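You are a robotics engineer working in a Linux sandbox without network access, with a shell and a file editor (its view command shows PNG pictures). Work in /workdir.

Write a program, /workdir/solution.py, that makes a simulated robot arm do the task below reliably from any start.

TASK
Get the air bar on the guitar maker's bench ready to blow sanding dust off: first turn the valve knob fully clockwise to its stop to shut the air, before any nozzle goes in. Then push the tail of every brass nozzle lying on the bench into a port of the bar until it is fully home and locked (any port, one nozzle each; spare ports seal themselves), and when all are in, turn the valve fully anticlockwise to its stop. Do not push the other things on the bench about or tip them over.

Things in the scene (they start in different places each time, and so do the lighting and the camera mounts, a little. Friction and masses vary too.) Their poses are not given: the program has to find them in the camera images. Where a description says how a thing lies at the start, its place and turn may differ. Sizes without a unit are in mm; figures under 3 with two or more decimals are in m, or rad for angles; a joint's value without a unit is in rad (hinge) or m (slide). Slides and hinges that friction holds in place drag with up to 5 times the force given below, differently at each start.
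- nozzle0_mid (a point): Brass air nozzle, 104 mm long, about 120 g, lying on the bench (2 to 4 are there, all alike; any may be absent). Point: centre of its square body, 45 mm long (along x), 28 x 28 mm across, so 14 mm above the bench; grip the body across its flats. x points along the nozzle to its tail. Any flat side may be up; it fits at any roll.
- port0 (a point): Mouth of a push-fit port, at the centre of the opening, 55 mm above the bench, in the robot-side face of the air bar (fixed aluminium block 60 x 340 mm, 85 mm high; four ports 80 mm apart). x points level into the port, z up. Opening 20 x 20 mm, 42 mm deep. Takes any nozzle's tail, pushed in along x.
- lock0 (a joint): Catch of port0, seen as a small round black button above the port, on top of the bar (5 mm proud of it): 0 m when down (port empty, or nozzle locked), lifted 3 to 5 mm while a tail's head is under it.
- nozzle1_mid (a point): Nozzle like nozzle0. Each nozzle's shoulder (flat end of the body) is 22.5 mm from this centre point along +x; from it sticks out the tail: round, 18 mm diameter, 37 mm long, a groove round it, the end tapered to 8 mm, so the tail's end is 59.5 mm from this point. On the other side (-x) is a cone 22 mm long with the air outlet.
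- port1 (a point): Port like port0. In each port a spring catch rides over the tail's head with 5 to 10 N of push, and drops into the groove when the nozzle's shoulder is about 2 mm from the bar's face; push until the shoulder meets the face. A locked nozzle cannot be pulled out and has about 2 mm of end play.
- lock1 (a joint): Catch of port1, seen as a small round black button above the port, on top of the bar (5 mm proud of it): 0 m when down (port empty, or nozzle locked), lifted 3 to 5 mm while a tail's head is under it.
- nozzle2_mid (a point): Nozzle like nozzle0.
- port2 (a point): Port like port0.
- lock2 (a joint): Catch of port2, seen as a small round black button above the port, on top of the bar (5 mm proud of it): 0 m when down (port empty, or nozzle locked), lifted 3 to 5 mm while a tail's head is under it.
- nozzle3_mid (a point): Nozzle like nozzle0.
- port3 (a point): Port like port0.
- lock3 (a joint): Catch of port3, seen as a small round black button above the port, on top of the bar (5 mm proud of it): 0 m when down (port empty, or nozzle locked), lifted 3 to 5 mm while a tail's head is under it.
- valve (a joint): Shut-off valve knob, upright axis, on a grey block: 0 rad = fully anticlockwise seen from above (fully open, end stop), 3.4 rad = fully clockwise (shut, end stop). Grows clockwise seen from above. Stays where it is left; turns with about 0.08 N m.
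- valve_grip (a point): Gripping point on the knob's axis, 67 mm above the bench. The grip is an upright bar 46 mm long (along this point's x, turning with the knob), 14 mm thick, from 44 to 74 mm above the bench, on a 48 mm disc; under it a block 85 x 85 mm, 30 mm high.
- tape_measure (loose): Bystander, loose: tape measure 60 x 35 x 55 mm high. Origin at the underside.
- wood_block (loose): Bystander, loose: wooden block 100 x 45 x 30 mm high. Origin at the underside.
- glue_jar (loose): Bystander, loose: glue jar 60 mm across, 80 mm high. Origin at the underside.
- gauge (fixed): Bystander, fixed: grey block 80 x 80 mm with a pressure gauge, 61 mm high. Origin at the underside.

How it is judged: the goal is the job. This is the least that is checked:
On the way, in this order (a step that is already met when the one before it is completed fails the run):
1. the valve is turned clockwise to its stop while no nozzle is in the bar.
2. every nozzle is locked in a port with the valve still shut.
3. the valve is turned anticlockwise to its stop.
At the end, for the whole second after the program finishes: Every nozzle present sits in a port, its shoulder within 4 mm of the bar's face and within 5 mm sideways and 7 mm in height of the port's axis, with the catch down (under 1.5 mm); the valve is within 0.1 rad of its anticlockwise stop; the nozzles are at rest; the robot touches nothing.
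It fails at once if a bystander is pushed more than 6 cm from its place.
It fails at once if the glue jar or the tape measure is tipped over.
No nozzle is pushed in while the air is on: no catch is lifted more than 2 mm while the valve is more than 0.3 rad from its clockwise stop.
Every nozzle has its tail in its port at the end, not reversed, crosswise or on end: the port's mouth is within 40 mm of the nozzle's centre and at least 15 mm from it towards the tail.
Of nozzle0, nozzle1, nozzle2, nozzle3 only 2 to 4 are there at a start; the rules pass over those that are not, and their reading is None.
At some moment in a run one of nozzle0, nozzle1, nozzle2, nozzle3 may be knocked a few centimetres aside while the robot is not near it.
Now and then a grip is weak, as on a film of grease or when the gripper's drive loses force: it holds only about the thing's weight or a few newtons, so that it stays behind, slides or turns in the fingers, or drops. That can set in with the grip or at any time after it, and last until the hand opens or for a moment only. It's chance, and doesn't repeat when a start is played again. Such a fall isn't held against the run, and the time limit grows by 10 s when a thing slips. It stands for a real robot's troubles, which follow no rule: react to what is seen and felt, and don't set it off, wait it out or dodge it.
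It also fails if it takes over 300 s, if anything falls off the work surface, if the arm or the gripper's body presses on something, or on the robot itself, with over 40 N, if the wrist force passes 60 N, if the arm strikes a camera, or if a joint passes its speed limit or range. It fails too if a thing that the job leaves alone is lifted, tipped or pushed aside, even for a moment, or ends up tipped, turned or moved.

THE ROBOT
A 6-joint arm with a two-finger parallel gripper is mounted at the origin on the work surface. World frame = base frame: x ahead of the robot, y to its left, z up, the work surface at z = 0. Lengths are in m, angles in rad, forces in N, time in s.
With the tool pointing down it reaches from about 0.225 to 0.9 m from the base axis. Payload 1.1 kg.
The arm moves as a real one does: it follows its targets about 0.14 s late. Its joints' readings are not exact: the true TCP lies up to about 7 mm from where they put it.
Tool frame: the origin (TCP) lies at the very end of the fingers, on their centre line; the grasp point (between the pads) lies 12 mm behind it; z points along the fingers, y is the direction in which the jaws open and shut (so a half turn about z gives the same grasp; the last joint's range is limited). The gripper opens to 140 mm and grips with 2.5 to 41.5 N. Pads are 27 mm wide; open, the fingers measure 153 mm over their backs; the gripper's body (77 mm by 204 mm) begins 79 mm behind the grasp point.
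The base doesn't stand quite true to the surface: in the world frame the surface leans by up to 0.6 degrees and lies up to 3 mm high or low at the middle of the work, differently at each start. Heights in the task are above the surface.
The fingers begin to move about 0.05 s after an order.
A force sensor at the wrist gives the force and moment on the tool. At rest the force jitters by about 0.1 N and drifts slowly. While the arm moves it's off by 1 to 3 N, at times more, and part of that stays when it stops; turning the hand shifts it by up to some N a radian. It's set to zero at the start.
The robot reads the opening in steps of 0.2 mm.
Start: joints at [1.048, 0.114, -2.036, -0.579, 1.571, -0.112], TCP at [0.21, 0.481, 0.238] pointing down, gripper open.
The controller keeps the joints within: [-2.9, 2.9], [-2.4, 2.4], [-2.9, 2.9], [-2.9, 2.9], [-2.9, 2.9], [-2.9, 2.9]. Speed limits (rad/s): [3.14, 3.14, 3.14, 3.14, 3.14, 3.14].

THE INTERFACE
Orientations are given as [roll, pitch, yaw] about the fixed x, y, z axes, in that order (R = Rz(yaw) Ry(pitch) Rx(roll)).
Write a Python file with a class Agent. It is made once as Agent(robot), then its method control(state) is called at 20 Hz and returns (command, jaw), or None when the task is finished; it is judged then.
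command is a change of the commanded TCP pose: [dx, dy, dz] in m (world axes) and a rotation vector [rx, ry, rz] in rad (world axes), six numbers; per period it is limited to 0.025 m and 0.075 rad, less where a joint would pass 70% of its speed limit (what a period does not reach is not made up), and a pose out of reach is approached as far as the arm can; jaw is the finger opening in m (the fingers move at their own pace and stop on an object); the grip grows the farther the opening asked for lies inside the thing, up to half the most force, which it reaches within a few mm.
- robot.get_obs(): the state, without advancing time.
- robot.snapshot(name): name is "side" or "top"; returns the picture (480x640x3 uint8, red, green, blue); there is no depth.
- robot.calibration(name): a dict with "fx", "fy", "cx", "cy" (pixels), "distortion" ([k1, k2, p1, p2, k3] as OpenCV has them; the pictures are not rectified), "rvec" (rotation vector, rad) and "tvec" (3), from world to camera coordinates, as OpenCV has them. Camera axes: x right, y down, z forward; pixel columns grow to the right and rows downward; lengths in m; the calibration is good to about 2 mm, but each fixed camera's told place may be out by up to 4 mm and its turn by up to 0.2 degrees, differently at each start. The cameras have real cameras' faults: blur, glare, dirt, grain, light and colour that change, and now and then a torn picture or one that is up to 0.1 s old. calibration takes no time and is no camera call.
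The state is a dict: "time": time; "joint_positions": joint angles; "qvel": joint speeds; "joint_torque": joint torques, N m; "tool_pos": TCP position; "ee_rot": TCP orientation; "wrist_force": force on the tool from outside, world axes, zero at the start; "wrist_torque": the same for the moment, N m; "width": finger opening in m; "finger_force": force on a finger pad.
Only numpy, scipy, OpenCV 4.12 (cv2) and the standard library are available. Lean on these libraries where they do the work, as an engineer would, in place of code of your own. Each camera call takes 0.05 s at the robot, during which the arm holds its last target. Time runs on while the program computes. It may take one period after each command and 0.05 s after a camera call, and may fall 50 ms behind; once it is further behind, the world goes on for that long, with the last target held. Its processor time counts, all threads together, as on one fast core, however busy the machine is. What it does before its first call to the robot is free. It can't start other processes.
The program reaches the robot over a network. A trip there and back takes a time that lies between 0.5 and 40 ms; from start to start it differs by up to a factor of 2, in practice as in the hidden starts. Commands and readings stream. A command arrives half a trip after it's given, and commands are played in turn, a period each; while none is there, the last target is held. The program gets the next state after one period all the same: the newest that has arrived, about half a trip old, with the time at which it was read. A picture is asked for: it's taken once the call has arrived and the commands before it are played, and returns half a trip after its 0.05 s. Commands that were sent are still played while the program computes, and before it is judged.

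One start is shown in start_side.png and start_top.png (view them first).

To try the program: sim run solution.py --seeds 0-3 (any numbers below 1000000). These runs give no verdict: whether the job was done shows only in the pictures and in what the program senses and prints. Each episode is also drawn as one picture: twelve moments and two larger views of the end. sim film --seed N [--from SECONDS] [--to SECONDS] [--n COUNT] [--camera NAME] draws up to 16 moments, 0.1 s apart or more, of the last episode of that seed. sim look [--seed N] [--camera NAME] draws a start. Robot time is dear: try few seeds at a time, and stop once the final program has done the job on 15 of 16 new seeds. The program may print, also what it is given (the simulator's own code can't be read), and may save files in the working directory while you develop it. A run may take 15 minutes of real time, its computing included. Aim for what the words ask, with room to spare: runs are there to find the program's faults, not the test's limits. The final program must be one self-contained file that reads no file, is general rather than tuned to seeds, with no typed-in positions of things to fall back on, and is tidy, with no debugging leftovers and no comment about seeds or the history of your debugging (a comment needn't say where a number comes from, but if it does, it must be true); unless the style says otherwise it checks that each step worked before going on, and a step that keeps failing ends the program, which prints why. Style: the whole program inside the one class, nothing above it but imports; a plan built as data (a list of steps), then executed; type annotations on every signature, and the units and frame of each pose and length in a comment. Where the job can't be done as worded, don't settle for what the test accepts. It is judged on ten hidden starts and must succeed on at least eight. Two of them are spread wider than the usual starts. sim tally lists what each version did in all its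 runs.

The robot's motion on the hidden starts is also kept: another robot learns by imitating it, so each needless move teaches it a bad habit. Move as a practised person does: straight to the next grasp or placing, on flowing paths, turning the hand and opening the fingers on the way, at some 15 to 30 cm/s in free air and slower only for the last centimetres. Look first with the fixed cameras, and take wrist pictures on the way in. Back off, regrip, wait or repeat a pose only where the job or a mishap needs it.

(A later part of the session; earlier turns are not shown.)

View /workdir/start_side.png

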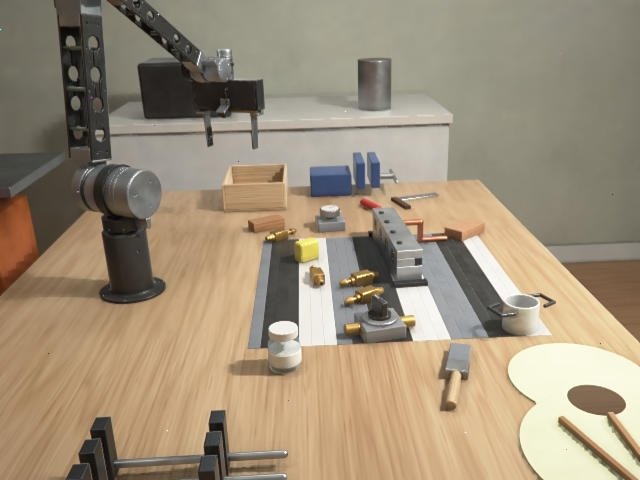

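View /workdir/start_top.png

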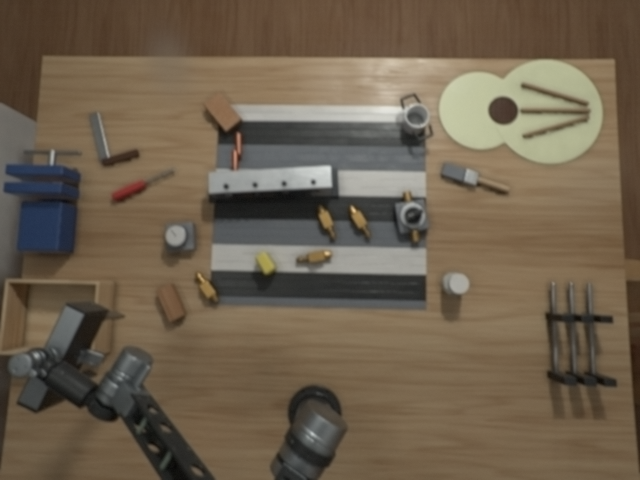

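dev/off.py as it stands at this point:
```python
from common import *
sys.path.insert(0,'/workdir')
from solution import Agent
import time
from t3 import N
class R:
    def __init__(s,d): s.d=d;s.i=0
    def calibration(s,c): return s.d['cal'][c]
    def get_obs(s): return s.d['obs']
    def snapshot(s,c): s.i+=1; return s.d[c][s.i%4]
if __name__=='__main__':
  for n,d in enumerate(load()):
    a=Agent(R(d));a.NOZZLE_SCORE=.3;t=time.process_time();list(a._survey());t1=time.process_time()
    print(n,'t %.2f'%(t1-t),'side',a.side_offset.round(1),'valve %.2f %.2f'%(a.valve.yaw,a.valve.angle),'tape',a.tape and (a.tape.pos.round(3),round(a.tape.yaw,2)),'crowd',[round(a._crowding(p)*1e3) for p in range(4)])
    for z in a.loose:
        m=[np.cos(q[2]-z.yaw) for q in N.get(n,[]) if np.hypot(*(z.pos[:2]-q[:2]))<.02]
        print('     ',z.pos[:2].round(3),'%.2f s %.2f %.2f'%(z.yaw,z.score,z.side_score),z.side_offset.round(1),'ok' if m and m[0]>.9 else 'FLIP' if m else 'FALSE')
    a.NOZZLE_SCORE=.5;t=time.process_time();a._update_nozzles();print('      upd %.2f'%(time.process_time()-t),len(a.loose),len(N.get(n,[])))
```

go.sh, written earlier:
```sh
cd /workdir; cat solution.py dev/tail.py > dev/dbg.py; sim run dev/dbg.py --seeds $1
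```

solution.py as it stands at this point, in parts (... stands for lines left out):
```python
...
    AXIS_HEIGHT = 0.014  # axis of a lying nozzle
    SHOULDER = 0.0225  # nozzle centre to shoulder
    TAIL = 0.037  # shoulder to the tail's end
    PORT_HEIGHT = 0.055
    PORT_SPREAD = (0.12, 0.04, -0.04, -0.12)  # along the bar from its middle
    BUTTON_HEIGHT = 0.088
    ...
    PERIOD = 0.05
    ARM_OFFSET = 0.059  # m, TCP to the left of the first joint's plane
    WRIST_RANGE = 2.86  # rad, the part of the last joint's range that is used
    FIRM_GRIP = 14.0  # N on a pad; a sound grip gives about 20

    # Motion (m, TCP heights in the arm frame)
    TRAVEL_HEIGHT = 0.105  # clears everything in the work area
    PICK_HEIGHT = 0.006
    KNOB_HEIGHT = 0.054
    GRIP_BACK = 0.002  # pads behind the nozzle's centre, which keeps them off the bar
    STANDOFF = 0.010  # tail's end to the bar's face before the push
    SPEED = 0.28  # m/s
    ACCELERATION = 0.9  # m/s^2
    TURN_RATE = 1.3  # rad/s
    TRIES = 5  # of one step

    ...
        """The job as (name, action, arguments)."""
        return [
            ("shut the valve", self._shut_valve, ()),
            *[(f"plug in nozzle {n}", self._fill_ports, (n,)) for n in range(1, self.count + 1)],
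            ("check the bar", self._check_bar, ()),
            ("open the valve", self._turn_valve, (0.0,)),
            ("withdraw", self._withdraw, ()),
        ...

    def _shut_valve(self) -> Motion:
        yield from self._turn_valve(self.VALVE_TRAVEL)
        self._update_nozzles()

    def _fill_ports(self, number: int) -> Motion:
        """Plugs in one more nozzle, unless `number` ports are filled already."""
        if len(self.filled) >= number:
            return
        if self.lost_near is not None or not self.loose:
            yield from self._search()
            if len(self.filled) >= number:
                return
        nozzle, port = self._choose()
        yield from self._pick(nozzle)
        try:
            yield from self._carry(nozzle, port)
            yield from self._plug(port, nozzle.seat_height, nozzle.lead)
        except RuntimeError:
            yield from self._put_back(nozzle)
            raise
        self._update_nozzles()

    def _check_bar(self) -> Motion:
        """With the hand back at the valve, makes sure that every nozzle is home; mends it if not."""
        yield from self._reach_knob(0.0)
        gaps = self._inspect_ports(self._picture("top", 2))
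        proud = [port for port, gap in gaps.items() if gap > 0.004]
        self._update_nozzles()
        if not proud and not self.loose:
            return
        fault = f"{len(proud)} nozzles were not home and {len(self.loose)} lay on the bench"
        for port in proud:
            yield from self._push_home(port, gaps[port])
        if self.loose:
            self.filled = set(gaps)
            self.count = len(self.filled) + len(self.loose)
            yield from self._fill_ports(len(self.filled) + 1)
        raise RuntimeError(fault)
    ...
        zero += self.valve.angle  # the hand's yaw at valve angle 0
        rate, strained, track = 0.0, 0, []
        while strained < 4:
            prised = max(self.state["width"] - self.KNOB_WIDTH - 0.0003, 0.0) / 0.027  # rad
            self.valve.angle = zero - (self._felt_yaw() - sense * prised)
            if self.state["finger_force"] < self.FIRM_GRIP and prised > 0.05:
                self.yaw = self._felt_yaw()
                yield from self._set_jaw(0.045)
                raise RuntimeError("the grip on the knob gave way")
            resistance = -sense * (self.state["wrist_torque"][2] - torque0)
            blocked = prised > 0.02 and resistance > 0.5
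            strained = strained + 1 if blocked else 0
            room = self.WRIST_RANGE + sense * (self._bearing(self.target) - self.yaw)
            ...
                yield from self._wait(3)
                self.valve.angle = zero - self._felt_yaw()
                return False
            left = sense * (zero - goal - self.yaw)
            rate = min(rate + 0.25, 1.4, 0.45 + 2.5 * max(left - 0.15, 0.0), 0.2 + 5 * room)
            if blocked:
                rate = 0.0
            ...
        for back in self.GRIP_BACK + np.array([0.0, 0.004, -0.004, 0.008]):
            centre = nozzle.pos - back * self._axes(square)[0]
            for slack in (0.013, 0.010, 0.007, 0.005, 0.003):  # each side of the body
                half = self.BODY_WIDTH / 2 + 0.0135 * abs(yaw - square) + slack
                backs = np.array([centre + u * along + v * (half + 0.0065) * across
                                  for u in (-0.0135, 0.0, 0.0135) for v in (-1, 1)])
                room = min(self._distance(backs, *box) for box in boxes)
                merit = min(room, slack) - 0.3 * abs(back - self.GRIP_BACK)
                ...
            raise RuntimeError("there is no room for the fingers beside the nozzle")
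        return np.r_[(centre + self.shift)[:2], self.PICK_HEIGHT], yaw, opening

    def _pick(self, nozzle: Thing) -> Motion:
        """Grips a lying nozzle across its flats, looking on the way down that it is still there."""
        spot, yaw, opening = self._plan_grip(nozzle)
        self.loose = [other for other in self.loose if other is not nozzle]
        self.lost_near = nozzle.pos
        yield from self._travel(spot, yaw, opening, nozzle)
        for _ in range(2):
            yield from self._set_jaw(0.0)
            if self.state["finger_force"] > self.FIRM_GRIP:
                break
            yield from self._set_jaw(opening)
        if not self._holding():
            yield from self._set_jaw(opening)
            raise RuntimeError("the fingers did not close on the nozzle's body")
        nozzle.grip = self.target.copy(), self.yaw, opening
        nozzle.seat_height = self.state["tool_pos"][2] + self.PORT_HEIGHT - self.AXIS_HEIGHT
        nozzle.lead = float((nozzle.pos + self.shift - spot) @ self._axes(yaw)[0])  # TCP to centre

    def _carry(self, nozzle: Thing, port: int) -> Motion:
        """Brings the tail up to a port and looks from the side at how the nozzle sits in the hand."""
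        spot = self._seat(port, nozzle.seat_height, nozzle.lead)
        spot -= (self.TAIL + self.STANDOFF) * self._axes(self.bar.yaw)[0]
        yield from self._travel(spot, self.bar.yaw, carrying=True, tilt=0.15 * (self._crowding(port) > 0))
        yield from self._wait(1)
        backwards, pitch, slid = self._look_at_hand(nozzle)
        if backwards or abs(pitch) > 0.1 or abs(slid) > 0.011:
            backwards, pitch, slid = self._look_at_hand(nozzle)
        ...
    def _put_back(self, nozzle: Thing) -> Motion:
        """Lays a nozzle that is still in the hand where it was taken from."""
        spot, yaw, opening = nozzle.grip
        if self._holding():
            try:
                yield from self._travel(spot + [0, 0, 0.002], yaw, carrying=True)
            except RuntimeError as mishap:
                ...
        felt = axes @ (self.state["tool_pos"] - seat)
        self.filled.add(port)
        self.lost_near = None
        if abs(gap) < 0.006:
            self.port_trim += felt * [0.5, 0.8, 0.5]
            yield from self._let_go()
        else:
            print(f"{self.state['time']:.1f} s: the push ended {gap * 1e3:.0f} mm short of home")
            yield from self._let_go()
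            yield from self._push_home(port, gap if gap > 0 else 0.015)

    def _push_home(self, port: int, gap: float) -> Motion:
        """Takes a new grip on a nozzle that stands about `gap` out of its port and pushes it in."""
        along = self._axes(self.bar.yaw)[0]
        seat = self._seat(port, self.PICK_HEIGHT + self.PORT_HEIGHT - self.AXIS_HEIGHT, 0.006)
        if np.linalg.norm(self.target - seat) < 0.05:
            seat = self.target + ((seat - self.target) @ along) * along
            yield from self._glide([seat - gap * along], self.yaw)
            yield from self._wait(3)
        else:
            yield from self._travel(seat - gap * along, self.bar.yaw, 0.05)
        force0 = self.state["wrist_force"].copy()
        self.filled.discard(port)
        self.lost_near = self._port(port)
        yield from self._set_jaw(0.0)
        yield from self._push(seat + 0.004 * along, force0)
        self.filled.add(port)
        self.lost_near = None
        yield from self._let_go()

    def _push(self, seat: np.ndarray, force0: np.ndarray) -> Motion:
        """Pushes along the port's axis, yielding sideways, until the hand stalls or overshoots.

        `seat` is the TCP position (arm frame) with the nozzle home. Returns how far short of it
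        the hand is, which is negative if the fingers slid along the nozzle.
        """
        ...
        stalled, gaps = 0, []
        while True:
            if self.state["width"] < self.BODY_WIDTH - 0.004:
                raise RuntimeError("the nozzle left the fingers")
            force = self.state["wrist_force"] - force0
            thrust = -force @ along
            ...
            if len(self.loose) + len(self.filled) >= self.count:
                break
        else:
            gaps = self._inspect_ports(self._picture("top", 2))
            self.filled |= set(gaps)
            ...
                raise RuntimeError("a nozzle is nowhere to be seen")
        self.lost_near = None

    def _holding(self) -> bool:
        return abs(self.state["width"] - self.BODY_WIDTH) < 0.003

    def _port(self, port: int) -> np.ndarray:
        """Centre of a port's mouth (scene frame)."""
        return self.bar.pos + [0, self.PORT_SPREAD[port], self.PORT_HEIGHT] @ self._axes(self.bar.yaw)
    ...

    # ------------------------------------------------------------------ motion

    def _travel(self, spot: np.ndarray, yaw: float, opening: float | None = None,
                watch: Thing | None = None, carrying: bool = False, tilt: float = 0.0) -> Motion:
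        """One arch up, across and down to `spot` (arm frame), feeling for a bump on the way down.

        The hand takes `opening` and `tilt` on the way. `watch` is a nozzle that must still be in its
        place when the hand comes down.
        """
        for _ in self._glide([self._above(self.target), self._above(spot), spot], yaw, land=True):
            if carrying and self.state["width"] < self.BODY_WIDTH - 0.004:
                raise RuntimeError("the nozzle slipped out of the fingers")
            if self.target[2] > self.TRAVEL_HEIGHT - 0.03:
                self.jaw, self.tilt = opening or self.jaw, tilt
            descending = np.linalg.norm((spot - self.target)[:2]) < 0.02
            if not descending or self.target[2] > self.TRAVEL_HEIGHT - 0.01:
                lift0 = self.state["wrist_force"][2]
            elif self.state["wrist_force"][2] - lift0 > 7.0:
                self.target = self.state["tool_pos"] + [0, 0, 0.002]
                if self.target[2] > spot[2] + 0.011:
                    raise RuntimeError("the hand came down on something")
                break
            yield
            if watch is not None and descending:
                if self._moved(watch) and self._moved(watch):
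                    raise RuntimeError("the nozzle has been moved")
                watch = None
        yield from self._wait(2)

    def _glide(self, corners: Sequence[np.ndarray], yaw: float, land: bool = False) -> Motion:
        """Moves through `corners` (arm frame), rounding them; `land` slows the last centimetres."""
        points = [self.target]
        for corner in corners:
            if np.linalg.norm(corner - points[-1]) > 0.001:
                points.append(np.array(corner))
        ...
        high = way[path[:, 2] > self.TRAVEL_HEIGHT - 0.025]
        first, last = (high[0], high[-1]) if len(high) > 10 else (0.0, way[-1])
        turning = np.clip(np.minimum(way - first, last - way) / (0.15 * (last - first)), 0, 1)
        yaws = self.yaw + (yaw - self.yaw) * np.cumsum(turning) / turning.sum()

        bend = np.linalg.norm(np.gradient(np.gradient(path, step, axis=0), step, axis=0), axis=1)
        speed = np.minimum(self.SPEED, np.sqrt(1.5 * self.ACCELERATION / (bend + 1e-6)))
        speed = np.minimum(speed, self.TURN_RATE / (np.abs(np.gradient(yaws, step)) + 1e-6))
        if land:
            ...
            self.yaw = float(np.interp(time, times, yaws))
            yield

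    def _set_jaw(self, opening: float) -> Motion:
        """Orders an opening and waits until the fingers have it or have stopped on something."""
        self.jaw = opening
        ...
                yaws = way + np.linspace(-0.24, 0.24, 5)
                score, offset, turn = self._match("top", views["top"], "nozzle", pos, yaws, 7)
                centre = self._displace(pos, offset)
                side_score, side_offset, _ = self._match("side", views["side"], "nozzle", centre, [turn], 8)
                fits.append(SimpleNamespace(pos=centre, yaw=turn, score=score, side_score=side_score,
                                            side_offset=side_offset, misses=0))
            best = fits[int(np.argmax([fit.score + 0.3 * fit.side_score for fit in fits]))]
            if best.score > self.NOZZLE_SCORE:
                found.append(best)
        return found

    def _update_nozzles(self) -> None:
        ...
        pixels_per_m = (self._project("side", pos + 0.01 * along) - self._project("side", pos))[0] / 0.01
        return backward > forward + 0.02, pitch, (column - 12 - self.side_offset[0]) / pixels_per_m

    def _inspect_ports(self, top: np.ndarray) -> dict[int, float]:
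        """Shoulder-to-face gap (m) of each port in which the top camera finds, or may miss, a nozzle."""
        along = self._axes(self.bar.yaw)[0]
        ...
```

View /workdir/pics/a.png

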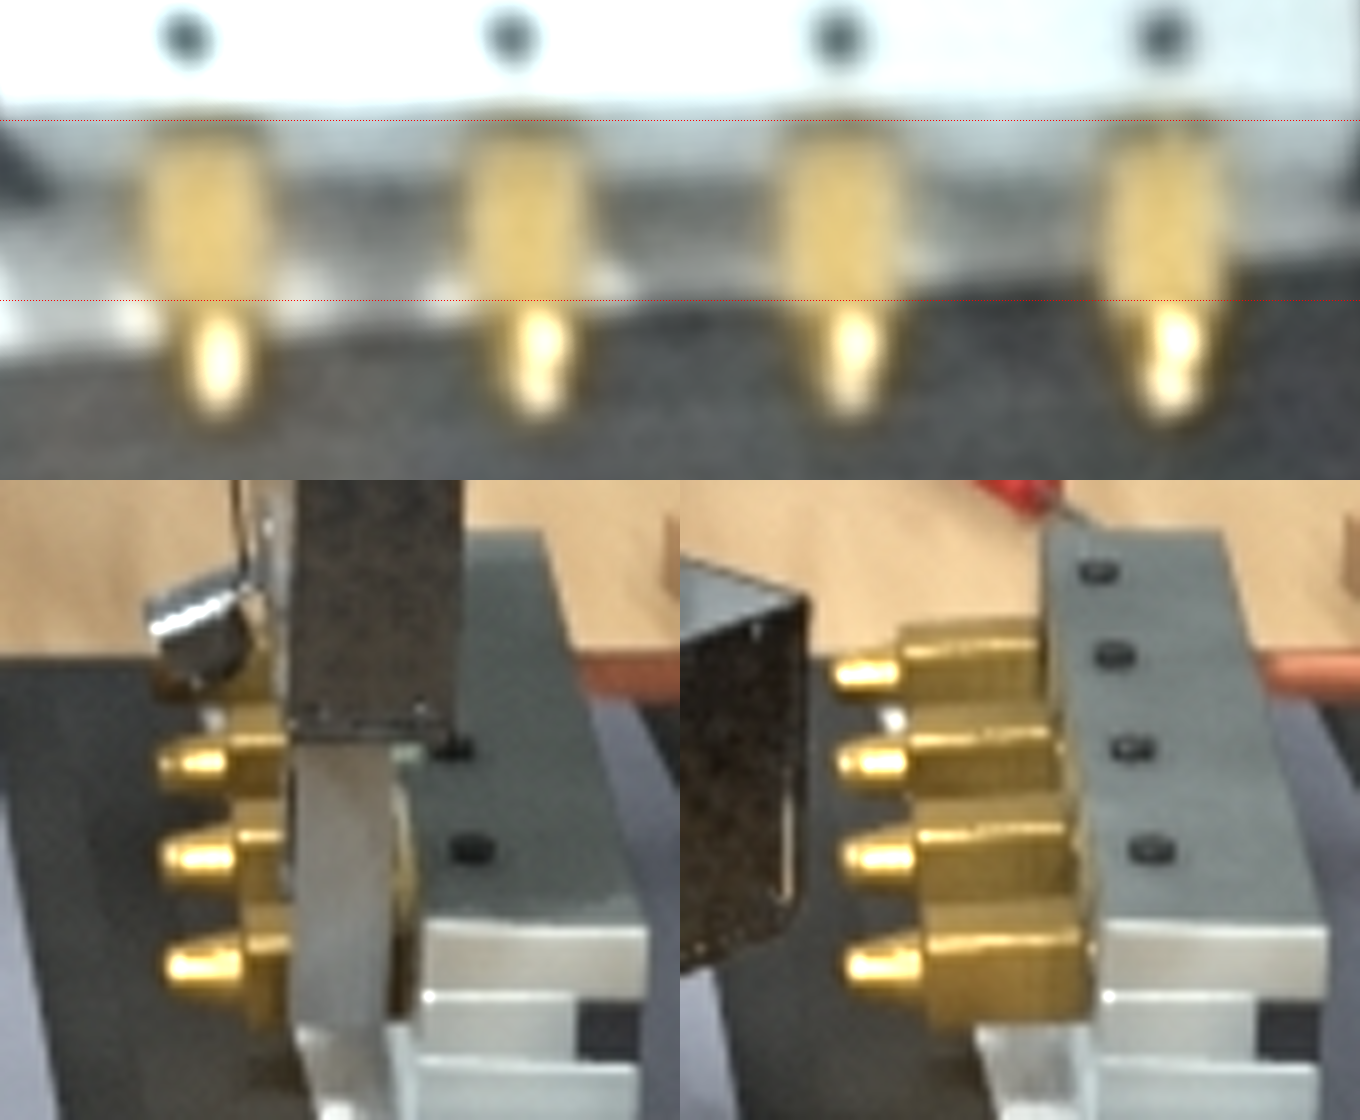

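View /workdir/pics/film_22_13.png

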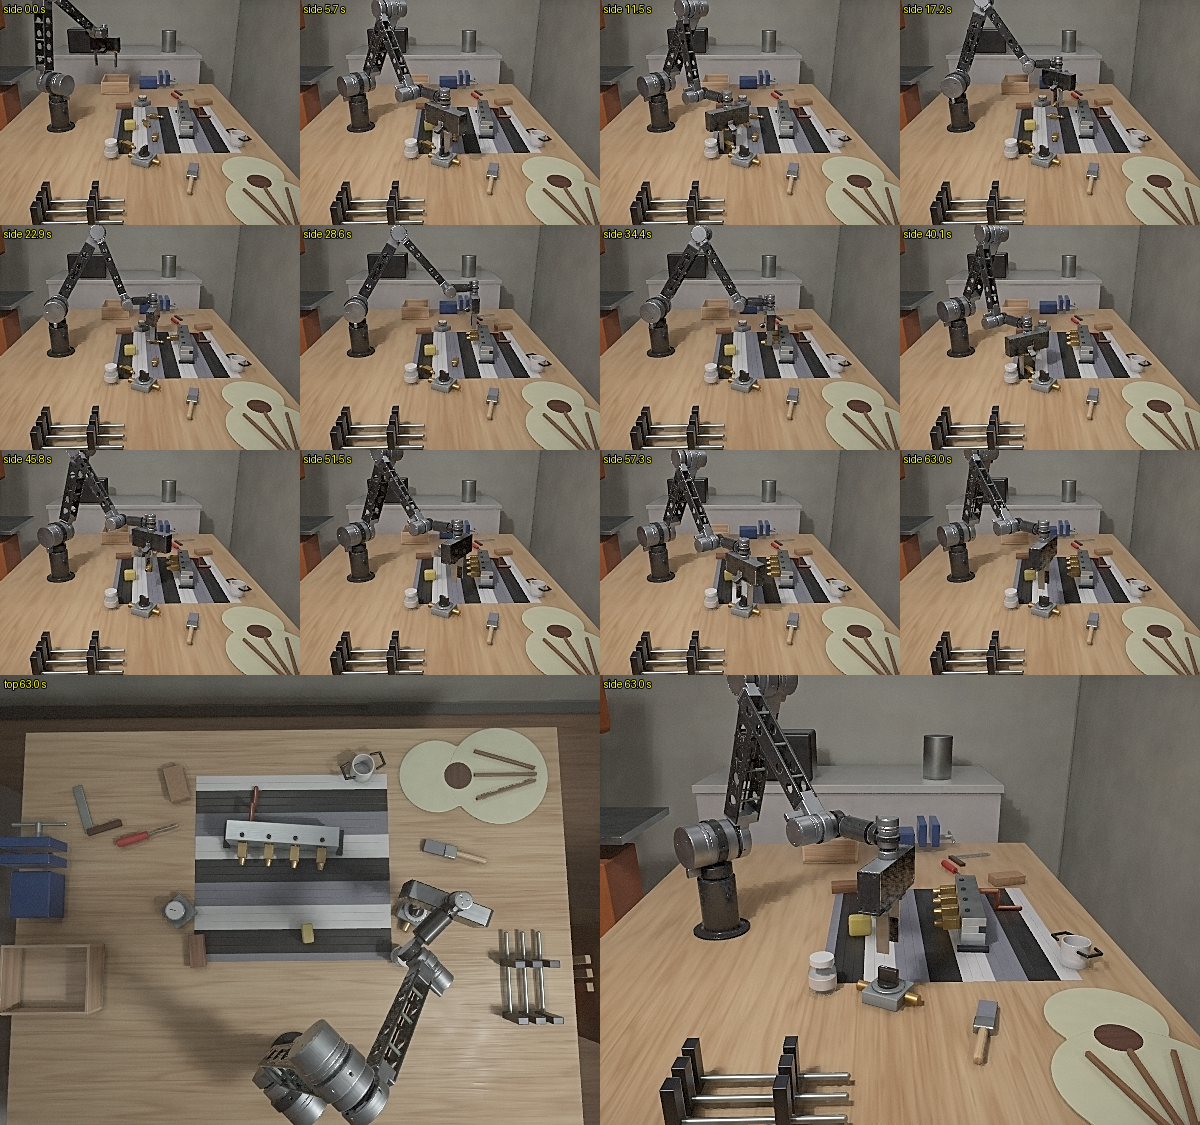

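```bash
cd /workdir; cat > dev/ed.py <<'E'
s=open('/workdir/solution.py').read()
def rep(a,b):
    global s
    assert s.count(a)==1,(a,s.count(a)); s=s.replace(a,b)
def fn(name,new):
    """replace a whole method"""
    global s
    import re
    i=s.index('    def '+name+'(');m=re.search(r'\n\n    (def |@|# ---)',s[i:]);j=i+m.start() if m else len(s)
    s=s[:i]+new.strip('\n')+s[j:]
def save(): open('/workdir/solution.py','w').write(s)
E
cat > dev/e1.py <<'E'
from ed import *
rep("GRIP_BACK = 0.002 ","GRIP_BACK = 0.003 ")
rep("TURN_RATE = 1.3 ","TURN_RATE = 1.4 ")
rep("    FIRM_GRIP =","    PAD_HALF = 0.0135  # m, half a pad's width\n    FIRM_GRIP =")
rep("half = self.BODY_WIDTH / 2 + 0.0135 *","half = self.BODY_WIDTH / 2 + self.PAD_HALF *")
rep("centre + u * along + v * (half + 0.0065) * across\n                                  for u in (-0.0135, 0.0, 0.0135) for","centre + u * self.PAD_HALF * along + v * (half + 0.0065) * across\n                                  for u in (-1, 0, 1) for")
fn('_fill_ports','''
    def _fill_ports(self, number: int) -> Motion:
        """Plugs in one more nozzle, unless `number` ports are filled already."""
        if len(self.filled) < number and (self.lost_near is not None or not self.loose):
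            yield from self._search()
        if len(self.filled) >= number or not self.loose:
            return
        nozzle, port = self._choose()
        yield from self._pick(nozzle)
        try:
            yield from self._carry(nozzle, port)
            yield from self._plug(port, nozzle.seat_height, nozzle.lead)
        except RuntimeError:
            yield from self._put_back(nozzle)
            raise
        self._update_nozzles()
''')
fn('_check_bar','''
    def _check_bar(self) -> Motion:
        """With the hand back at the valve, makes sure that every nozzle is home; mends it if not."""
        yield from self._reach_knob(0.0)
        proud = self._inspect_ports()
        self._update_nozzles()
        left_out = max(self.count - len(self.filled), len(self.loose))
        if proud or left_out:
            for port, gap in proud.items():
                yield from self._push_home(port, gap)
            if left_out:
                yield from self._fill_ports(len(self.filled) + 1)
            raise RuntimeError(f"nozzles not home: {len(proud)}, not in the bar: {left_out}")
''')
rep('''self.KNOB_WIDTH - 0.0003, 0.0) / 0.027  # rad
            self.valve.angle = zero - (self._felt_yaw() - sense * prised)
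            if self.state["finger_force"] < self.FIRM_GRIP and prised > 0.05:
''','''self.KNOB_WIDTH - 0.0003, 0.0) / (2 * self.PAD_HALF)
            self.valve.angle = zero - (self._felt_yaw() - sense * 1.4 * prised)
            left = sense * (zero - goal - self.yaw)
            if left < -0.8:
                raise RuntimeError("the knob turned past where its stop should be")
            if self.state["finger_force"] < self.FIRM_GRIP and prised > 0.05:
''')
rep("blocked = prised > 0.02 and resistance > 0.5","blocked = prised > (0.02 if resistance > 0.5 else 0.12)")
rep("            left = sense * (zero - goal - self.yaw)\n            rate =","            rate =")
fn('_pick','''
    def _pick(self, nozzle: Thing) -> Motion:
        """Grips a lying nozzle across its flats, looking on the way down that it is still there."""
        spot, yaw, opening = self._plan_grip(nozzle)
        self.loose = [other for other in self.loose if other is not nozzle]
        self.lost_near = nozzle.pos
        yield from self._travel(spot, yaw, opening, watch=nozzle)
        skew = self._wrap(yaw - nozzle.yaw)
        for _ in range(3):
            yield from self._set_jaw(0.0)
            excess = self.state["width"] - self.BODY_WIDTH
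            if abs(excess) < 0.001 and self.state["finger_force"] > self.FIRM_GRIP:
                nozzle.grip = self.target.copy(), yaw, opening
                nozzle.seat_height = self.state["tool_pos"][2] + self.PORT_HEIGHT - self.AXIS_HEIGHT
                nozzle.lead = float((nozzle.pos + self.shift - spot) @ self._axes(yaw)[0])
                return
            if 0.001 < excess < 0.012 and skew:  # wedged askew: swivel it to a yaw the wrist can reach
                yield from self._swivel(yaw + skew)
                skew = 0.0
            yield from self._set_jaw(opening)
            yield from self._swivel(yaw)
            if not -0.001 < excess < 0.012:
                break
        raise RuntimeError("the fingers got no firm grip on the nozzle's flats")
''')
rep("    def _set_jaw(",'''    def _swivel(self, yaw: float) -> Motion:
        """Turns the hand on the spot."""
        if abs(yaw - self.yaw) > 0.001:
            periods = int(1.6 * abs(yaw - self.yaw) / (self.TURN_RATE * self.PERIOD)) + 2
            ease = (1 - np.cos(np.linspace(0, np.pi, periods + 1)[1:])) / 2
            for self.yaw in self.yaw + (yaw - self.yaw) * ease:
                yield
            yield from self._wait(3)

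    def _set_jaw(''')
rep('''        if self._holding():
            try:''','''        if self.state["width"] > self.BODY_WIDTH - 0.004 and self.jaw == 0.0:
            try:''')
rep('''    def _holding(self) -> bool:
        return abs(self.state["width"] - self.BODY_WIDTH) < 0.003

''','')
rep('''        if abs(gap) < 0.006:
            self.port_trim += felt * [0.5, 0.8, 0.5]
            yield from self._let_go()
        else:
            print(f"{self.state['time']:.1f} s: the push ended {gap * 1e3:.0f} mm short of home")
            yield from self._let_go()
            yield from self._push_home(port, gap if gap > 0 else 0.015)
''','''        yield from self._let_go()
        fingers_clear = self.SHOULDER + lead + gap - self.PAD_HALF > 0.003
        if abs(gap) < 0.006 and fingers_clear:
            self.port_trim += felt * [0.5, 0.8, 0.5]
        else:
            print(f"{self.state['time']:.1f} s: the shoulder was not felt to meet the face; gripping anew")
            yield from self._push_home(port, gap if gap > 0.006 else self.CATCH_GAP)
''')
rep("    PORT_HEIGHT = ","    CATCH_GAP = 0.016  # shoulder to face as the tail's head meets the catch\n    PORT_HEIGHT = ")
fn('_push_home','''
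    def _push_home(self, port: int, gap: float) -> Motion:
        """Takes a new grip on a nozzle that stands about `gap` out of its port and pushes it in."""
        along = self._axes(self.bar.yaw)[0]
        seat = self._seat(port, self.PICK_HEIGHT + self.PORT_HEIGHT - self.AXIS_HEIGHT, self.GRIP_BACK)
        start = seat - (gap + self.GRIP_BACK) * along
        if np.linalg.norm(self.target - start) > 0.05:
            yield from self._travel(start, self.bar.yaw, 0.05)
        self.filled.discard(port)
        self.lost_near = self._port(port)
        for _ in range(3):
            yield from self._glide([self.target + ((start - self.target) @ along) * along], self.yaw)
            yield from self._wait(3)
            force0 = self.state["wrist_force"].copy()
            yield from self._set_jaw(0.0)
            gap = yield from self._push(seat, force0)
            yield from self._let_go()
            if gap > -0.006:
                self.filled.add(port)
                self.lost_near = None
                return
        raise RuntimeError("the fingers keep sliding along the nozzle")
''')
rep('''                raise RuntimeError("the nozzle left the fingers")''','''                yield from self._let_go()
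                raise RuntimeError("the nozzle left the fingers")''')
rep('''            self._update_nozzles()
            if len(self.loose) + len(self.filled) >= self.count:
                break
        else:
            gaps = self._inspect_ports(self._picture("top", 2))
            self.filled |= set(gaps)
            if not self.loose and len(self.filled) < self.count:
                raise RuntimeError("a nozzle is nowhere to be seen")
        self.lost_near = None
''','''            proud = self._inspect_ports()
            self._update_nozzles()
            if len(self.loose) + len(self.filled) >= self.count:
                break
        if not self.loose and len(self.filled) < self.count:
            raise RuntimeError("a nozzle is nowhere to be seen")
        self.lost_near = None
        for port, gap in proud.items():
            yield from self._push_home(port, gap)
''')
fn('_travel','''
    def _travel(self, spot: np.ndarray, yaw: float, opening: float | None = None,
                watch: Thing | None = None, carrying: bool = False, tilt: float = 0.0) -> Motion:
        """One arch up, across and down to `spot` (arm frame), feeling for bumps.

        The hand takes `opening` and `tilt` on the way. `watch` is a nozzle that must still be
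        in its place when the hand comes down.
        """
        force0 = self.state["wrist_force"].copy()
        start_height = self.target[2]
        for _ in self._glide([self._above(self.target), self._above(spot), spot], yaw, land=True):
            if carrying and self.state["width"] < self.BODY_WIDTH - 0.004:
                raise RuntimeError("the nozzle slipped out of the fingers")
            if self.target[2] > self.TRAVEL_HEIGHT - 0.03:
                self.jaw, self.tilt, start_height = opening or self.jaw, tilt, None
            descending = start_height is None and np.linalg.norm((spot - self.target)[:2]) < 0.02
            force = self.state["wrist_force"] - force0
            if np.linalg.norm(force) > 18.0 or descending and force[2] > 8.0:
                self.target = self.state["tool_pos"] + [0, 0, 0.002]
                if not descending or self.target[2] > spot[2] + 0.011:
                    raise RuntimeError("the hand met something on its way")
                break
            if not descending:
                force0 += 0.05 * force  # follows the sensor's drift
            yield
            if watch is not None and descending:
                if self._moved(watch) and self._moved(watch):
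                    raise RuntimeError("the nozzle has been moved")
                watch = None
        yield from self._wait(2)
'''.replace("start_height = self.target[2]","risen = False").replace("start_height = opening or self.jaw, tilt, None","risen = opening or self.jaw, tilt, True").replace("start_height is None","risen"))
rep('''np.cumsum(turning) / turning.sum()
''','''np.cumsum(turning) / turning.sum()
        bearings = self._bearing(path.T)
        yaws = np.clip(yaws, bearings - self.WRIST_RANGE - 0.02, bearings + self.WRIST_RANGE + 0.02)
''')
fn('_bearing','''
    def _bearing(self, spot: np.ndarray) -> np.ndarray:
        """The first joint's angle with the TCP at `spot`; the last joint's is this less the yaw."""
        return np.arctan2(spot[1], spot[0]) - np.arcsin(self.ARM_OFFSET / np.hypot(spot[0], spot[1]))
''')
rep('''                side_score, side_offset, _ = self._match("side", views["side"], "nozzle", centre, [turn], 8)
                fits.append(SimpleNamespace(pos=centre, yaw=turn, score=score, side_score=side_score,
                                            side_offset=side_offset, misses=0))
            best = fits[int(np.argmax([fit.score + 0.3 * fit.side_score for fit in fits]))]
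            if best.score > self.NOZZLE_SCORE:
                found.append(best)
''','''                side_score = self._match("side", views["side"], "nozzle", centre, [turn], 6)[0]
                fits.append((score + 0.3 * side_score, score, centre, turn))
            _, score, centre, turn = fits[int(fits[1][0] > fits[0][0])]
            if score > self.NOZZLE_SCORE:
                nozzle = SimpleNamespace(pos=centre, yaw=turn, score=score, misses=0)
                nozzle.side_look = self._side_look(views["side"], nozzle)
                found.append(nozzle)
''')
fn('_moved','''
    def _side_look(self, side: np.ndarray, nozzle: Thing) -> np.ndarray:
        """The yellowness of the side picture's pixels that lie within a nozzle's outline."""
        size = np.array([71, 51])
        corner = np.round(self._project("side", nozzle.pos)) - size // 2
        drawing = self._draw("side", self.models["nozzle"], nozzle.pos, self._axes(nozzle.yaw), corner, size)
        window = cv2.getRectSubPix(side, tuple(size), tuple(corner + size // 2 + self.side_offset))
        return self._yellowness(cv2.GaussianBlur(window, (0, 0), 0.8))[self._yellowness(drawing) > 0.25]

    def _moved(self, nozzle: Thing) -> bool:
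        """Whether the side camera no longer sees brass where it saw this nozzle."""
        before, now = nozzle.side_look, self._side_look(self._picture("side"), nozzle)
        brass = before > max(0.6 * np.percentile(before, 75), 0.15)
        return bool(np.mean(brass & (now < 0.5 * before)) > 0.07)
''')
fn('_inspect_ports','''
    def _inspect_ports(self) -> dict[int, float]:
        """Notes which ports hold a nozzle; returns the shoulder-to-face gaps (m) of those not home."""
        top = self._picture("top", 2)
        axes = self._axes(self.bar.yaw)
        proud = {}
        for port in range(len(self.PORT_SPREAD)):
            pos = self._port(port) - (self.SHOULDER + 0.012) * axes[0]
            if self._under_arm(pos):
                continue
            score, offset, _ = self._match("top", top, "plugged", pos, [self.bar.yaw], 7)
            error = axes @ (self._displace(pos, offset) - pos)
            gap = 0.012 - error[0]
            patch = cv2.getRectSubPix(top, (5, 5), tuple(self._project("top", pos)))
            if score > self.NOZZLE_SCORE and abs(error[1]) < 0.006 and gap < 0.027:
                self.filled.add(port)
                if gap > 0.005:  # a locked nozzle droops on its end play and shows about 3 mm
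                    proud[port] = gap
            elif self._yellowness(patch).mean() < 0.06:
                self.filled.discard(port)
        return proud
''')
save()
E
cd dev; python3 e1.py; python3 - <<'E'
s=open('tail.py').read()
i=s.index('    def _inspect_ports')
s=s[:i]+'''    def _match(s,c,im,name,pos,y,reach):
        r=super()._match(c,im,name,pos,y,reach)
        if name=='plugged':
            e=s._axes(s.bar.yaw)@(s._displace(pos,r[1])-pos);print('   plugged %.2f gap %.1f lat %.1f'%(r[0],12-e[0]*1e3,e[1]*1e3),end=';')
        return r
    def _moved(s,n):
        pic=s._picture;k=[]
        def p(*a): k.append(pic(*a));return k[0]
        s._picture=p;r=super()._moved(n);s._picture=pic
        b,now=n.side_look,s._side_look(k[0],n);s.note('moved %.3f'%np.mean((b>max(.6*np.percentile(b,75),.15))&(now<.5*b)));return r
    def _pick(s,n):
        yield from super()._pick(n);s.note('picked',n.pos[:2].round(3),'skew %.2f z %.1f open %.0f'%(s._wrap(s.yaw-n.yaw),s.state['tool_pos'][2]*1e3,n.grip[2]*1e3))
'''
open('tail.py','w').write(s)
E
cat > t7.py <<'E'
from off import *
import copy
o=[];z=[]
for n,d in enumerate(load()):
    a=Agent(R(d));list(a._survey());side=a._picture('side')
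    for q in a.loose:
        row=[]
        for dx in([0,0,0],[0,.02,0],[0,-.02,0],[.015,0,0]):
            sh=a._project('side',q.pos+dx)-a._project('side',q.pos)
            im=cv2.warpAffine(side,np.float32([[1,0,sh[0]],[0,1,sh[1]]]),(640,480))
            b,now=q.side_look,a._side_look(im,q);row.append(np.mean((b>max(.6*np.percentile(b,75),.15))&(now<.5*b)))
        o.append(row)
print(np.percentile(o,[0,10,50,90,100],axis=0).round(3))
E
python3 t7.py; cd ..; bash dev/go.sh 12-15
```

```text
[[0.    0.    0.    0.   ]
 [0.    0.069 0.022 0.066]
 [0.    0.16  0.16  0.22 ]
 [0.    0.252 0.225 0.352]
 [0.    0.272 0.26  0.488]]
seed 12: stopped at 60.09 s: the program stopped with an error, or used up its computing time (60.09 s, 0.41 s of it while the program computed)
  peaks (forces smoothed over 0.04 s; joint_speed as a share of its limit): {'wrist_N': 40.16, 'joint_speed': 0.58}
  printed:
    Traceback (most recent call last):
      File "/workdir/dev/dbg.py", line 1020, in control
        if r is None: s.dump()
                      ~~~~~~^^
      File "/workdir/dev/dbg.py", line 1024, in dump
        pickle.dump(dict(L=s.L,P=s.P,cal={c:s.robot.calibration(c) for c in('top','side')},bar=vars(s.bar)),open(f'/workdir/logs/{n}.pkl','wb'))
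        ~~~~~~~~~~~^^^^^^^^^^^^^^^^^^^^^^^^^^^^^^^^^^^^^^^^^^^^^^^^^^^^^^^^^^^^^^^^^^^^^^^^^^^^^^^^^^^^^^^^^^^^^^^^^^^^^^^^^^^^^^^^^^^^^^^^^^^^^
    OSError: [Errno 27] File too large
    0.1 bar [ 0.652 -0.059  0.   ] -0.1 valve [ 0.423 -0.442  0.   ] -0.40 1.35 [([0.514, 0.173], 0.79, 0.74), ([0.539, 0.024], 5.33, 0.72), ([0.558, -0.157], 4.11, 0.76), ([0.47, -0.021], 2.31, 0.65)]
    7.9 twist True angle 3.41 shift [-1.5 -4.5  0. ]
    9.8 moved 0.000
    11.2 picked [ 0.558 -0.157] skew -0.00 z 6.7 open 54
    13.9 hand False 0.00 -1.1 lead 3.0 tilt 0.0
    16.4 push [-0.3 -1.9 -0.6] trim [0. 0. 0.] F [-21.3   3.6  10.3]
    18.8 moved 0.806
    18.8 moved 0.806
    18.8 s, plug in nozzle 2: the nozzle has been moved
       plugged 0.43 gap -2.8 lat 0.7;   plugged 0.29 gap 8.9 lat -19.5;   plugged 0.34 gap -0.2 lat -11.9;   plugged 0.69 gap 3.4 lat -0.5;   plugged 0.45 gap 17.9 lat 12.0;   plugged 0.30 gap -5.8 lat 21.8;   plugged 0.34 gap -0.2 lat -11.8;   plugged 0.69 gap 3.4 lat -0.5;23.7 moved 0.000
    24.3 s, plug in nozzle 2: the hand met something on its way
       plugged 0.45 gap 20.3 lat 18.8;   plugged 0.30 gap -5.8 lat 21.8;   plugged 0.32 gap 0.9 lat -11.0;   plugged 0.69 gap 3.3 lat -0.5;   plugged 0.40 gap -3.0 lat -3.7;   plugged 0.30 gap -5.8 lat 21.8;   plugged 0.32 gap -0.1 lat -9.4;   plugged 0.70 gap 3.4 lat -0.5;29.6 moved 0.000
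    30.3 s, plug in nozzle 2: the hand met something on its way
       plugged 0.40 gap 20.0 lat 18.8;   plugged 0.29 gap -5.8 lat 21.8;   plugged 0.34 gap 0.9 lat -13.7;   plugged 0.69 gap 3.3 lat -0.5;   plugged 0.43 gap 19.5 lat 18.9;   plugged 0.29 gap -5.8 lat 21.8;   plugged 0.33 gap -0.0 lat -1.6;   plugged 0.69 gap 3.4 lat -0.4;36.0 moved 0.000
    37.4 picked [0.514 0.173] skew -0.00 z 6.5 open 54
    39.3 hand False 0.00 -2.0 lead 3.0 tilt 0.0
    41.8 push [-1.9  0.2  0.8] trim [-0.2 -1.5 -0.3] F [-24.    1.6  13.6]
       plugged 0.71 gap 1.8 lat -0.9;   plugged 0.28 gap -5.8 lat 21.8;   plugged 0.35 gap -0.3 lat -9.8;   plugged 0.70 gap 3.3 lat -0.5;   plugged 0.71 gap 1.9 lat -0.9;   plugged 0.28 gap -5.8 lat 21.8;   plugged 0.31 gap -2.7 lat 21.4;   plugged 0.69 gap 3.4 lat -0.5;46.0 s, plug in nozzle 3: a nozzle is nowhere to be seen
       plugged 0.71 gap 1.8 lat -0.9;   plugged 0.27 gap -5.8 lat 21.8;   plugged 0.31 gap -0.6 lat -3.0;   plugged 0.70 gap 3.5 lat -0.5;   plugged 0.70 gap 2.0 lat -0.9;   plugged 0.28 gap -5.8 lat 21.8;   plugged 0.33 gap -2.6 lat 21.3;   plugged 0.70 gap 3.4 lat -0.4;49.3 s, plug in nozzle 3: a nozzle is nowhere to be seen
       plugged 0.71 gap 1.9 lat -0.9;   plugged 0.27 gap -5.8 lat 21.8;   plugged 0.30 gap -0.4 lat 19.0;   plugged 0.70 gap 3.3 lat -0.4;   plugged 0.71 gap 1.9 lat -0.9;   plugged 0.27 gap -5.8 lat 21.8;   plugged 0.31 gap -0.4 lat -12.2;   plugged 0.70 gap 3.4 lat -0.4;52.7 s, plug in nozzle 3: a nozzle is nowhere to be seen
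       plugged 0.71 gap 1.9 lat -0.9;   plugged 0.28 gap -5.8 lat 21.8;   plugged 0.29 gap -1.6 lat 21.2;   plugged 0.70 gap 3.4 lat -0.5;   plugged 0.70 gap 1.9 lat -0.9;   plugged 0.28 gap -5.8 lat 21.8;   plugged 0.33 gap -0.0 lat -1.0;   plugged 0.69 gap 3.4 lat -0.4;56.0 s, plug in nozzle 3: a nozzle is nowhere to be seen
       plugged 0.71 gap 1.9 lat -0.9;   plugged 0.28 gap -5.8 lat 21.8;   plugged 0.33 gap 0.0 lat -0.4;   plugged 0.69 gap 3.4 lat -0.5;   plugged 0.71 gap 1.9 lat -0.9;   plugged 0.28 gap -5.8 lat 21.8;   plugged 0.32 gap -0.3 lat -1.7;   plugged 0.69 gap 3.4 lat -0.4;59.4 s, plug in nozzle 3: a nozzle is nowhere to be seen
    Giving up: could not plug in nozzle 3 in 5 tries.
    log 8
seed 13: ran (59.73 s, 0.37 s of it while the program computed)
  peaks (forces smoothed over 0.04 s; joint_speed as a share of its limit): {'wrist_N': 27.1, 'joint_speed': 0.59}
  printed:
    0.1 bar [0.649 0.03  0.   ] -0.08 valve [ 0.446 -0.379  0.   ] -0.51 1.59 [([0.514, 0.114], 6.03, 0.74), ([0.508, -0.167], 1.3, 0.71), ([0.469, 0.004], 1.89, 0.73), ([0.375, -0.251], 2.38, 0.72)]
    7.5 twist True angle 3.42 shift [-3.  -2.6  0. ]
    10.2 moved 0.000
    14.0 s, plug in nozzle 1: the fingers got no firm grip on the nozzle's flats
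       plugged 0.34 gap 12.5 lat 10.7;   plugged 0.23 gap 4.2 lat 1.2;   plugged 0.30 gap 31.5 lat -8.7;   plugged 0.47 gap 30.6 lat -20.9;16.4 moved 0.000
    17.8 picked [0.469 0.004] skew 0.00 z 6.9 open 54
    20.4 hand False 0.00 -3.6 lead 3.0 tilt 0.0
    23.0 push [-0.5 -2.4 -1.2] trim [0. 0. 0.] F [-24.2   1.6  14.2]
    24.1 moved 0.000
    25.5 picked [0.514 0.114] skew 0.00 z 6.9 open 54
    27.3 hand False 0.00 -3.5 lead 3.0 tilt 0.0
    29.7 push [-2.3  0.2 -0.5] trim [-0.3 -2.  -0.6] F [-21.9  -1.2  12.5]
    31.6 moved 0.000
    33.0 picked [ 0.508 -0.167] skew -0.00 z 6.9 open 54
    35.3 hand False 0.00 -3.7 lead 3.0 tilt 0.0
    37.9 push [ 1.2 -0.5 -0.2] trim [-1.4 -1.8 -0.8] F [-23.6   0.2  14. ]
    40.2 moved 0.000
    41.5 picked [ 0.374 -0.251] skew 0.00 z 7.0 open 54
    44.4 hand False 0.00 -1.6 lead 3.0 tilt 0.0
    46.8 push [-1.1 -0.  -0.3] trim [-0.8 -2.2 -0.9] F [-21.2   1.2  11.2]
       plugged 0.66 gap 2.8 lat -0.4;   plugged 0.67 gap 2.5 lat -0.7;   plugged 0.70 gap 2.9 lat -0.7;   plugged 0.71 gap 3.4 lat -0.3;52.6 twist False angle 0.58 shift [-3.  -2.6  0. ]
    57.3 twist True angle -0.03 shift [-3.3 -2.8  0. ]
    Done: 4 nozzles are locked in and the air is on.
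    log 7
seed 14: ran (54.56 s, 0.39 s of it while the program computed)
  peaks (forces smoothed over 0.04 s; joint_speed as a share of its limit): {'wrist_N': 31.9, 'joint_speed': 0.45}
  printed:
    0.1 bar [0.649 0.005 0.   ] 0.12 valve [0.428 0.393 0.   ] 0.34 1.91 [([0.554, -0.118], 5.27, 0.75), ([0.49, 0.144], 3.42, 0.71), ([0.438, -0.023], 4.66, 0.7), ([0.352, -0.273], 2.91, 0.69)]
    5.0 twist True angle 3.43 shift [ 5.4 -3.4  0. ]
    7.6 moved 0.000
    11.1 s, plug in nozzle 1: the fingers got no firm grip on the nozzle's flats
       plugged 0.41 gap 32.3 lat -4.3;   plugged 0.21 gap -1.4 lat -1.1;   plugged 0.34 gap 13.7 lat -12.1;   plugged 0.34 gap 15.5 lat 20.2;14.1 moved 0.000
    15.5 picked [0.49  0.146] skew 0.00 z 7.1 open 54
    18.7 hand False 0.00 2.9 lead 3.0 tilt 0.0
    21.5 push [-2.  -4.7  0.2] trim [0. 0. 0.] F [-20.5  -1.9   8. ]
    23.1 moved 0.000
    24.4 picked [ 0.554 -0.118] skew -0.00 z 7.1 open 54
    26.5 hand False 0.00 3.3 lead 3.0 tilt 0.0
    28.8 push [-0.2 -0.5 -1. ] trim [-1.  -3.7  0.1] F [-21.3  -1.5  10.9]
    30.7 moved 0.000
    32.1 picked [ 0.438 -0.023] skew 0.00 z 7.1 open 54
    34.6 hand False 0.00 0.0 lead 3.0 tilt 0.15
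    36.9 push [-5.6 -0.3  0.8] trim [-1.1 -4.1 -0.4] F [-20.7  -2.2   9.3]
    40.1 moved 0.000
    41.5 picked [ 0.352 -0.273] skew 0.00 z 7.2 open 54
    45.3 hand False 0.00 4.3 lead 3.0 tilt 0.0
    47.6 push [ 1.  -0.1  1.4] trim [-3.9 -4.3  0. ] F [-17.2  -2.1   4.6]
       plugged 0.72 gap 3.3 lat -0.8;   plugged 0.69 gap 3.4 lat -0.9;   plugged 0.71 gap 3.8 lat -0.6;   plugged 0.68 gap 2.7 lat -0.8;51.2 s, check the bar: no port is free
       plugged 0.72 gap 3.2 lat -0.8;   plugged 0.69 gap 3.3 lat -0.9;   plugged 0.72 gap 3.7 lat -0.6;   plugged 0.68 gap 2.8 lat -0.8;51.2 s, check the bar: no port is free
       plugged 0.72 gap 3.2 lat -0.8;   plugged 0.69 gap 3.4 lat -0.8;   plugged 0.71 gap 3.8 lat -0.6;   plugged 0.68 gap 2.8 lat -0.8;51.2 s, check the bar: no port is free
       plugged 0.72 gap 3.4 lat -0.8;   plugged 0.68 gap 3.5 lat -0.9;   plugged 0.71 gap 3.8 lat -0.6;   plugged 0.68 gap 2.8 lat -0.8;51.2 s, check the bar: no port is free
       plugged 0.72 gap 3.2 lat -0.8;   plugged 0.69 gap 3.4 lat -0.8;   plugged 0.71 gap 3.7 lat -0.6;   plugged 0.68 gap 2.7 lat -0.8;51.2 s, check the bar: no port is free
    Giving up: could not check the bar in 5 tries.
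    log 6
seed 15: ran (32.62 s, 0.35 s of it while the program computed)
  peaks (forces smoothed over 0.04 s; joint_speed as a share of its limit): {'wrist_N': 29.49, 'joint_speed': 0.51}
  printed:
    0.1 bar [0.585 0.016 0.   ] -0.15 valve [0.535 0.338 0.   ] -0.07 2.02 [([0.446, 0.047], 1.04, 0.72), ([0.359, 0.265], 3.45, 0.73)]
    5.3 twist True angle 3.41 shift [ 3.5 -5.7  0. ]
    8.6 moved 0.000
    10.0 picked [0.359 0.265] skew -0.09 z 6.6 open 56
    13.8 hand False 0.00 -0.9 lead 3.0 tilt 0.0
    16.2 push [-1.  -0.4 -0.8] trim [0. 0. 0.] F [-19.2   1.4   8.6]
    17.7 moved 0.000
    19.1 picked [0.446 0.047] skew 0.00 z 6.6 open 54
    21.2 hand False 0.00 0.5 lead 3.0 tilt 0.0
    23.6 push [-0.6  0.4 -0.1] trim [-0.5 -0.4 -0.4] F [-24.9   2.2  17.4]
       plugged 0.76 gap 2.6 lat -1.0;   plugged 0.74 gap 2.3 lat -0.1;   plugged 0.41 gap 7.6 lat 7.1;   plugged 0.34 gap 30.0 lat -13.0;30.2 twist True angle -0.03 shift [ 4.1 -6.   0. ]
    Done: 2 nozzles are locked in and the air is on.
    log 5
seed 12 drawn, picture: /workdir/pics/film_26_12.png
seed 13 drawn, picture: /workdir/pics/film_26_13.png
seed 14 drawn, picture: /workdir/pics/film_26_14.png
seed 15 drawn, picture: /workdir/pics/film_26_15.png
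4 run
```

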